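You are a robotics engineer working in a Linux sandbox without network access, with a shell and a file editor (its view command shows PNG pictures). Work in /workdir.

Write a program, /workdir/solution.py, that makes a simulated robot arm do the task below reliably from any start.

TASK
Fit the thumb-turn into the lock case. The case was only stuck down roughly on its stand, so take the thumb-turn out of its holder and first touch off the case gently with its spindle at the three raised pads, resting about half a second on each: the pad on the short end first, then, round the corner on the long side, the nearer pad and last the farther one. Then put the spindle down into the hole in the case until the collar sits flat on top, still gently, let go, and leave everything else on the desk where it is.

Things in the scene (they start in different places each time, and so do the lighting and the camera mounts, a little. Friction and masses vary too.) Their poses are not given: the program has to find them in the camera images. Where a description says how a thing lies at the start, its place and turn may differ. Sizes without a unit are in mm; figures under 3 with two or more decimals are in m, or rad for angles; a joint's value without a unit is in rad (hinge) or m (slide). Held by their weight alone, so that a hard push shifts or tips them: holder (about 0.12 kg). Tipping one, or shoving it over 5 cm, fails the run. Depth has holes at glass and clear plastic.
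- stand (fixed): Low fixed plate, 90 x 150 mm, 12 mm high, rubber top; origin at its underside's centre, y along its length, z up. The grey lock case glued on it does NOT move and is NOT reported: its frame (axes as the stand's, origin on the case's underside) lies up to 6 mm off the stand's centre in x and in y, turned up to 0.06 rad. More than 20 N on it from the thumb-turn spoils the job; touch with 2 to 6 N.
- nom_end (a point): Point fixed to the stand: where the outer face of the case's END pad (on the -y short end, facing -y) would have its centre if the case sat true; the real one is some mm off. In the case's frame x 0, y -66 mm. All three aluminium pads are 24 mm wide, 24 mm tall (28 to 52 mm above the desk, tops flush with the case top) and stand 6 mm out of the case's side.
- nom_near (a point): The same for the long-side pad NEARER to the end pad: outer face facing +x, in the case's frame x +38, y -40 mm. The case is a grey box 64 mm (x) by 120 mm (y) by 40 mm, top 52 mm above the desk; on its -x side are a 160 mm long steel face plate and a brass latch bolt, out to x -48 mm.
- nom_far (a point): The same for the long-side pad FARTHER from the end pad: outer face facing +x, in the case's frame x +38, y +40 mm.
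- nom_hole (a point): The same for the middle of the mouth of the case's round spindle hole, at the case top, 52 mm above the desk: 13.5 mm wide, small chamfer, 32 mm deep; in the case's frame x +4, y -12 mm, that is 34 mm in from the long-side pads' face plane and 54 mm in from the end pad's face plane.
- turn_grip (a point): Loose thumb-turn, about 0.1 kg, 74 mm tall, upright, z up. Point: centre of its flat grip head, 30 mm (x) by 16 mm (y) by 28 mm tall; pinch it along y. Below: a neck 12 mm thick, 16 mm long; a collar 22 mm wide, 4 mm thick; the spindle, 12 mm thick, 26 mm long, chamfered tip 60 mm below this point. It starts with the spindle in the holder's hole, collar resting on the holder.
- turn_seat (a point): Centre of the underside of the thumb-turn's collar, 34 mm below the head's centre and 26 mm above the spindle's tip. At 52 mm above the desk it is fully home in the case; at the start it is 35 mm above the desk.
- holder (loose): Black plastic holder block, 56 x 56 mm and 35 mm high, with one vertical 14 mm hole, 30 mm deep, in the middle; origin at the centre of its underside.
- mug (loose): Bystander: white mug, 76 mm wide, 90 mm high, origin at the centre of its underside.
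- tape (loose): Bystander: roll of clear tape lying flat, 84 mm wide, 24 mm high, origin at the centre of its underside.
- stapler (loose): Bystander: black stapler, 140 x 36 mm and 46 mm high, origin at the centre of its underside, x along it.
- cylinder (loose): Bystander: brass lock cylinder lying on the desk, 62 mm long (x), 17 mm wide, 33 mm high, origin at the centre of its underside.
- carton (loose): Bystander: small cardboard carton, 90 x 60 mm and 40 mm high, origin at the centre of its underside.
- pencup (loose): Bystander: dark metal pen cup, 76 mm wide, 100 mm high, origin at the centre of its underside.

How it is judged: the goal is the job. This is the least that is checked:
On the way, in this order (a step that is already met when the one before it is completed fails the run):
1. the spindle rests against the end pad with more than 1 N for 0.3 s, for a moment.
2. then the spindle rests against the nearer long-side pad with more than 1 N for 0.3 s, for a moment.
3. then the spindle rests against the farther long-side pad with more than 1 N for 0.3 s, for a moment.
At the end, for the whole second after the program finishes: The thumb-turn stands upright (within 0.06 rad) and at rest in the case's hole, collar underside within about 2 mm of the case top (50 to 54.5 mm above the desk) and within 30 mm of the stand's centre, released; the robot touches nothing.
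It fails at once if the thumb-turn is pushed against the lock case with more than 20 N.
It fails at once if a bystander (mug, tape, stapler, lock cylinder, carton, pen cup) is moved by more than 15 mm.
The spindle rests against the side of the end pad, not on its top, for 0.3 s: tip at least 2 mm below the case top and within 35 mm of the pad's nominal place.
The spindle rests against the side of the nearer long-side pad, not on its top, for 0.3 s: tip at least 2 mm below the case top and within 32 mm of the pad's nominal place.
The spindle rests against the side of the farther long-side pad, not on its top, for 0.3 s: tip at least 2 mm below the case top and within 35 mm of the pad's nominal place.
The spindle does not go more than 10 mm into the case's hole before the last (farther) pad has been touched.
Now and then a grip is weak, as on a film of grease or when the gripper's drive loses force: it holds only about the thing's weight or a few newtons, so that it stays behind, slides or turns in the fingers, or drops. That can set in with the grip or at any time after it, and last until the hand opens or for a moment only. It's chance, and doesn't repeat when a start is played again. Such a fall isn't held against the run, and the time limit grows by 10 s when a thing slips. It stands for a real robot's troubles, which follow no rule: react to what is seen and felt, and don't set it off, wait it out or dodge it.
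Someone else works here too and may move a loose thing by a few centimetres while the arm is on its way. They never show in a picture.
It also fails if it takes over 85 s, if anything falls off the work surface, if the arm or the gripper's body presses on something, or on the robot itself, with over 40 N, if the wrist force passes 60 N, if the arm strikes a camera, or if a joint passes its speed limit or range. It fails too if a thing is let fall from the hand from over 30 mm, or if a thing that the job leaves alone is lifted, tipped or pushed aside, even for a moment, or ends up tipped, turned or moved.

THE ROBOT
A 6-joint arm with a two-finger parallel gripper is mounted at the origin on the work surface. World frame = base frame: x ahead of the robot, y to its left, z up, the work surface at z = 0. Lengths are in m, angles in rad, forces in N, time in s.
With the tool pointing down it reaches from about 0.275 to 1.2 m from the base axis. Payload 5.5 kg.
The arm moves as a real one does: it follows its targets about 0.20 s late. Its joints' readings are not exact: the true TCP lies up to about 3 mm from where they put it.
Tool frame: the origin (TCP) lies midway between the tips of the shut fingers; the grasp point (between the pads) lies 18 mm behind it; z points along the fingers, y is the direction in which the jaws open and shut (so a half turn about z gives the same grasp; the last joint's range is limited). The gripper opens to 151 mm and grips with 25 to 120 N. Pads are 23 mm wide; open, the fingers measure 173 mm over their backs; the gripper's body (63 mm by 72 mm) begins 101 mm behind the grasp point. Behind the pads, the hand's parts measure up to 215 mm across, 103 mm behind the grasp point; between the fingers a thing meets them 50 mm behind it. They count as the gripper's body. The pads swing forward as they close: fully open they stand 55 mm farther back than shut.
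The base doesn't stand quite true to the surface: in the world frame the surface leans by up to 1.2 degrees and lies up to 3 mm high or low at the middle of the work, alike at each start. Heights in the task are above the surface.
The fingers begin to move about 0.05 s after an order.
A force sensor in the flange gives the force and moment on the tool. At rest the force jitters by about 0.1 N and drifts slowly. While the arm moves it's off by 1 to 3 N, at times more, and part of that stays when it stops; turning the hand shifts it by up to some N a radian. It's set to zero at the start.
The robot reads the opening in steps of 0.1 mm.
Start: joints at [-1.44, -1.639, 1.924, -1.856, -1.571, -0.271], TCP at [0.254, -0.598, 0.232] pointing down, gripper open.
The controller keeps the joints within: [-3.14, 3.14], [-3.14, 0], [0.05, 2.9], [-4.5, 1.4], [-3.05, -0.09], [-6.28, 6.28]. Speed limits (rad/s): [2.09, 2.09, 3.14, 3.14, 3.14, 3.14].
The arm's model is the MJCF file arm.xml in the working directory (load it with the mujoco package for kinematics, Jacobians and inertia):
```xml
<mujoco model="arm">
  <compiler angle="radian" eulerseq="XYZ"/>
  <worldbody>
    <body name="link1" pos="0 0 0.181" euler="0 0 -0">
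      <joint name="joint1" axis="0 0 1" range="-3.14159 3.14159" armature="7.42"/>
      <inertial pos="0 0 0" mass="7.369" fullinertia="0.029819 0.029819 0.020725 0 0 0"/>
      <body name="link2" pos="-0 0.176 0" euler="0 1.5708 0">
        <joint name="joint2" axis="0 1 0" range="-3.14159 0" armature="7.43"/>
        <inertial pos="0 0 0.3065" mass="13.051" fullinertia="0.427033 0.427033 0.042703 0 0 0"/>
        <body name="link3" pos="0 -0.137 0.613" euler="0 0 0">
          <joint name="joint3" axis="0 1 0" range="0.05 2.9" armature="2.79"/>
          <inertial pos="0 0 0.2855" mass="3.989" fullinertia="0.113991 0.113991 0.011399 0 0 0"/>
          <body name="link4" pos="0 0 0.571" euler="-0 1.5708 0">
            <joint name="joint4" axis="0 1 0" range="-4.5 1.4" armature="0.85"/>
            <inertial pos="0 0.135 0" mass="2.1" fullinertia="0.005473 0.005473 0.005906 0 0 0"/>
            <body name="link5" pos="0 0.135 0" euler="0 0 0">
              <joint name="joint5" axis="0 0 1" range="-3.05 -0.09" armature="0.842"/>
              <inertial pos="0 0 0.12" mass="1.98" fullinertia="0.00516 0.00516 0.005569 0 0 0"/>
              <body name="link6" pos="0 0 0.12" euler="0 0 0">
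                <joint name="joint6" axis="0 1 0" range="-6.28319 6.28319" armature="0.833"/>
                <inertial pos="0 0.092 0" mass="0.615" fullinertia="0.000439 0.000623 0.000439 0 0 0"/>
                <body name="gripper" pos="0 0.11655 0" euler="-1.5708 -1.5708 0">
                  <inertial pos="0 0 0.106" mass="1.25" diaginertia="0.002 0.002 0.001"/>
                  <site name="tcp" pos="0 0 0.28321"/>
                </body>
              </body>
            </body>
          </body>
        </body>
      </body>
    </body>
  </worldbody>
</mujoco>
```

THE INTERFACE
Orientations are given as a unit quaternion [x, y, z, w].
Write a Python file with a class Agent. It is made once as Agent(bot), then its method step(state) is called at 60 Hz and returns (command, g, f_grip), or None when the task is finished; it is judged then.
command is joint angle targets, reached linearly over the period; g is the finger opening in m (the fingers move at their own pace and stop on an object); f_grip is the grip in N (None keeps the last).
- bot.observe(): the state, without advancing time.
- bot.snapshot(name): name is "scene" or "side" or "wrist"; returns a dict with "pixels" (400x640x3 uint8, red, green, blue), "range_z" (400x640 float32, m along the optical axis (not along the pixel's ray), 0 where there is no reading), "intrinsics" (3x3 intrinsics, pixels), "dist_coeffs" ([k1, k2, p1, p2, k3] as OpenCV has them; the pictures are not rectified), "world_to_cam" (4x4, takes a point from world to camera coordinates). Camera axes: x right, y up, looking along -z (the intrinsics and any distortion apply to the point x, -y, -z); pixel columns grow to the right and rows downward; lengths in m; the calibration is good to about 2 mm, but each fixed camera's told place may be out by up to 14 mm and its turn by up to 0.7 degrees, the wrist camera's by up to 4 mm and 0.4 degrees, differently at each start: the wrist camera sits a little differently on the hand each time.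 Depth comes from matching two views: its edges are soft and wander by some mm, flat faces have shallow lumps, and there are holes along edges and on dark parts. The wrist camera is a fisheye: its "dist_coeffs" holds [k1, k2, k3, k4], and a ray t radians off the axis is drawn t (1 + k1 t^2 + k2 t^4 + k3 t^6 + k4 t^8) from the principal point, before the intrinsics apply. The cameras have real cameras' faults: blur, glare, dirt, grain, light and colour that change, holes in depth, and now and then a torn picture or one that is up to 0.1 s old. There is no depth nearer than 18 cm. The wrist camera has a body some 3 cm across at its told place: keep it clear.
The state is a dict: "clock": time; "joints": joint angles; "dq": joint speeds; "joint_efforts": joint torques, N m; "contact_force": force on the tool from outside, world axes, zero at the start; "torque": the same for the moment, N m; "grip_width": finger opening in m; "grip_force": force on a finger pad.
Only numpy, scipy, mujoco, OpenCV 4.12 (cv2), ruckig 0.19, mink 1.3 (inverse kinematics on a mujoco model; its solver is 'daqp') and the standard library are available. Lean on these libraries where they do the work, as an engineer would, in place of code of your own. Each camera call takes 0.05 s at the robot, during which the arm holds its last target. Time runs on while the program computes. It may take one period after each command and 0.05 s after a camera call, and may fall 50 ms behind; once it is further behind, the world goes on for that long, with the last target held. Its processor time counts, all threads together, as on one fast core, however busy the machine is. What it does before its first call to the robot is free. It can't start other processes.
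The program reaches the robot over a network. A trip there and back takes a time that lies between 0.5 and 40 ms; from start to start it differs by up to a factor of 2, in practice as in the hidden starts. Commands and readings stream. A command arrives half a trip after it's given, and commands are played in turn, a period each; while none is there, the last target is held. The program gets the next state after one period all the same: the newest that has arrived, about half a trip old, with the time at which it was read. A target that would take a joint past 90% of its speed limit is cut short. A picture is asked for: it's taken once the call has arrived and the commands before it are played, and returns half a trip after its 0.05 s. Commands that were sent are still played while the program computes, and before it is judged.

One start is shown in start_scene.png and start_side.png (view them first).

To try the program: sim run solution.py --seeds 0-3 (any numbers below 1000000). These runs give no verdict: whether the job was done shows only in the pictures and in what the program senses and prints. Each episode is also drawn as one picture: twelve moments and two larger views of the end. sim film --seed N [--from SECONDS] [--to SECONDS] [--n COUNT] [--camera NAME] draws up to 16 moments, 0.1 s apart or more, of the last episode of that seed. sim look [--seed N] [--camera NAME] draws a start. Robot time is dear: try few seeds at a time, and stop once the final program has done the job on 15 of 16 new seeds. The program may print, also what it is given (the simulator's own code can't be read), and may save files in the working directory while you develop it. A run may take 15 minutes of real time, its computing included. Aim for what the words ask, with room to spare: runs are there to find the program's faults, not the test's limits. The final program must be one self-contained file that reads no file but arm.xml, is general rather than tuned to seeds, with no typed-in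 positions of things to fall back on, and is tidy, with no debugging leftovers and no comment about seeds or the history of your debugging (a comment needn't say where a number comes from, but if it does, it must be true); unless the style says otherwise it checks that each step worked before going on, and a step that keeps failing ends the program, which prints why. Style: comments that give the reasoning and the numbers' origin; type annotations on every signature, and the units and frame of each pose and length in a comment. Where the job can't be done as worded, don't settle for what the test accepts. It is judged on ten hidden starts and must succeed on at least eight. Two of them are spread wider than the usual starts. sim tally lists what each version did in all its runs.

```bash
cd /workdir; ls -la; cat arm.xml | head -5; sim --help; nproc; python -V
```

View /workdir/start_scene.png

View /workdir/start_side.png

```text
total 628
drwxr-xr-x  3 agent agent   4096 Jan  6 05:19 .
drwxr-xr-x 23 root  root    4096 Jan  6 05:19 ..
-rw-r--r--  1 agent agent   1917 Jan  1  1970 arm.xml
drwxr-xr-x  2 agent agent   4096 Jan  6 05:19 pics
-rw-r--r--  1 agent agent 384723 Jan  1  1970 start_scene.png
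-rw-r--r--  1 agent agent 238256 Jan  1  1970 start_side.png
<mujoco model="arm">
  <compiler angle="radian" eulerseq="XYZ"/>
  <worldbody>
    <body name="link1" pos="0 0 0.181" euler="0 0 -0">
      <joint name="joint1" axis="0 0 1" range="-3.14159 3.14159" armature="7.42"/>
usage: sim [-h] {run,look,film,tally} ...

positional arguments:
  {run,look,film,tally}

options:
  -h, --help            show this help message and exit
4
Python 3.13.15
```

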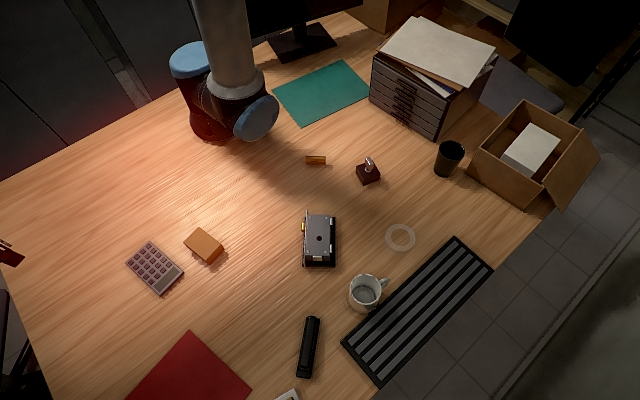

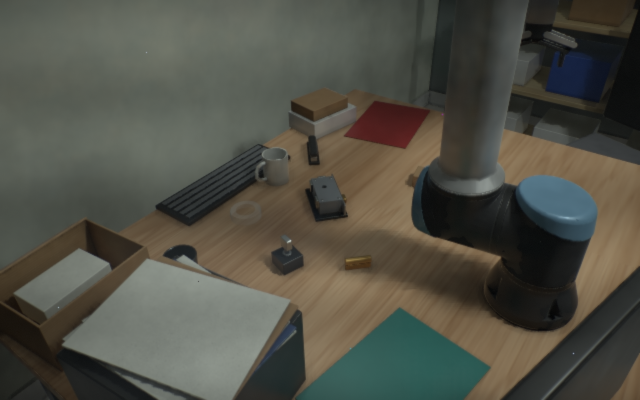

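```bash
cd /workdir; for c in run look film tally; do sim $c --help; done; ls pics; sim tally
```

```text
usage: sim run [-h] [--seeds SEEDS] [--film] program

positional arguments:
  program

options:
  -h, --help     show this help message and exit
  --seeds SEEDS
  --film
usage: sim look [-h] [--seed SEED] [--camera CAMERA]

options:
  -h, --help       show this help message and exit
  --seed SEED
  --camera CAMERA
usage: sim film [-h] [--seed SEED] [--from START] [--to STOP] [--n N]
                [--camera CAMERA]

options:
  -h, --help       show this help message and exit
  --seed SEED
  --from START
  --to STOP
  --n N
  --camera CAMERA
usage: sim tally [-h] [program]

positional arguments:
  program

options:
  -h, --help  show this help message and exit
no runs yet
```

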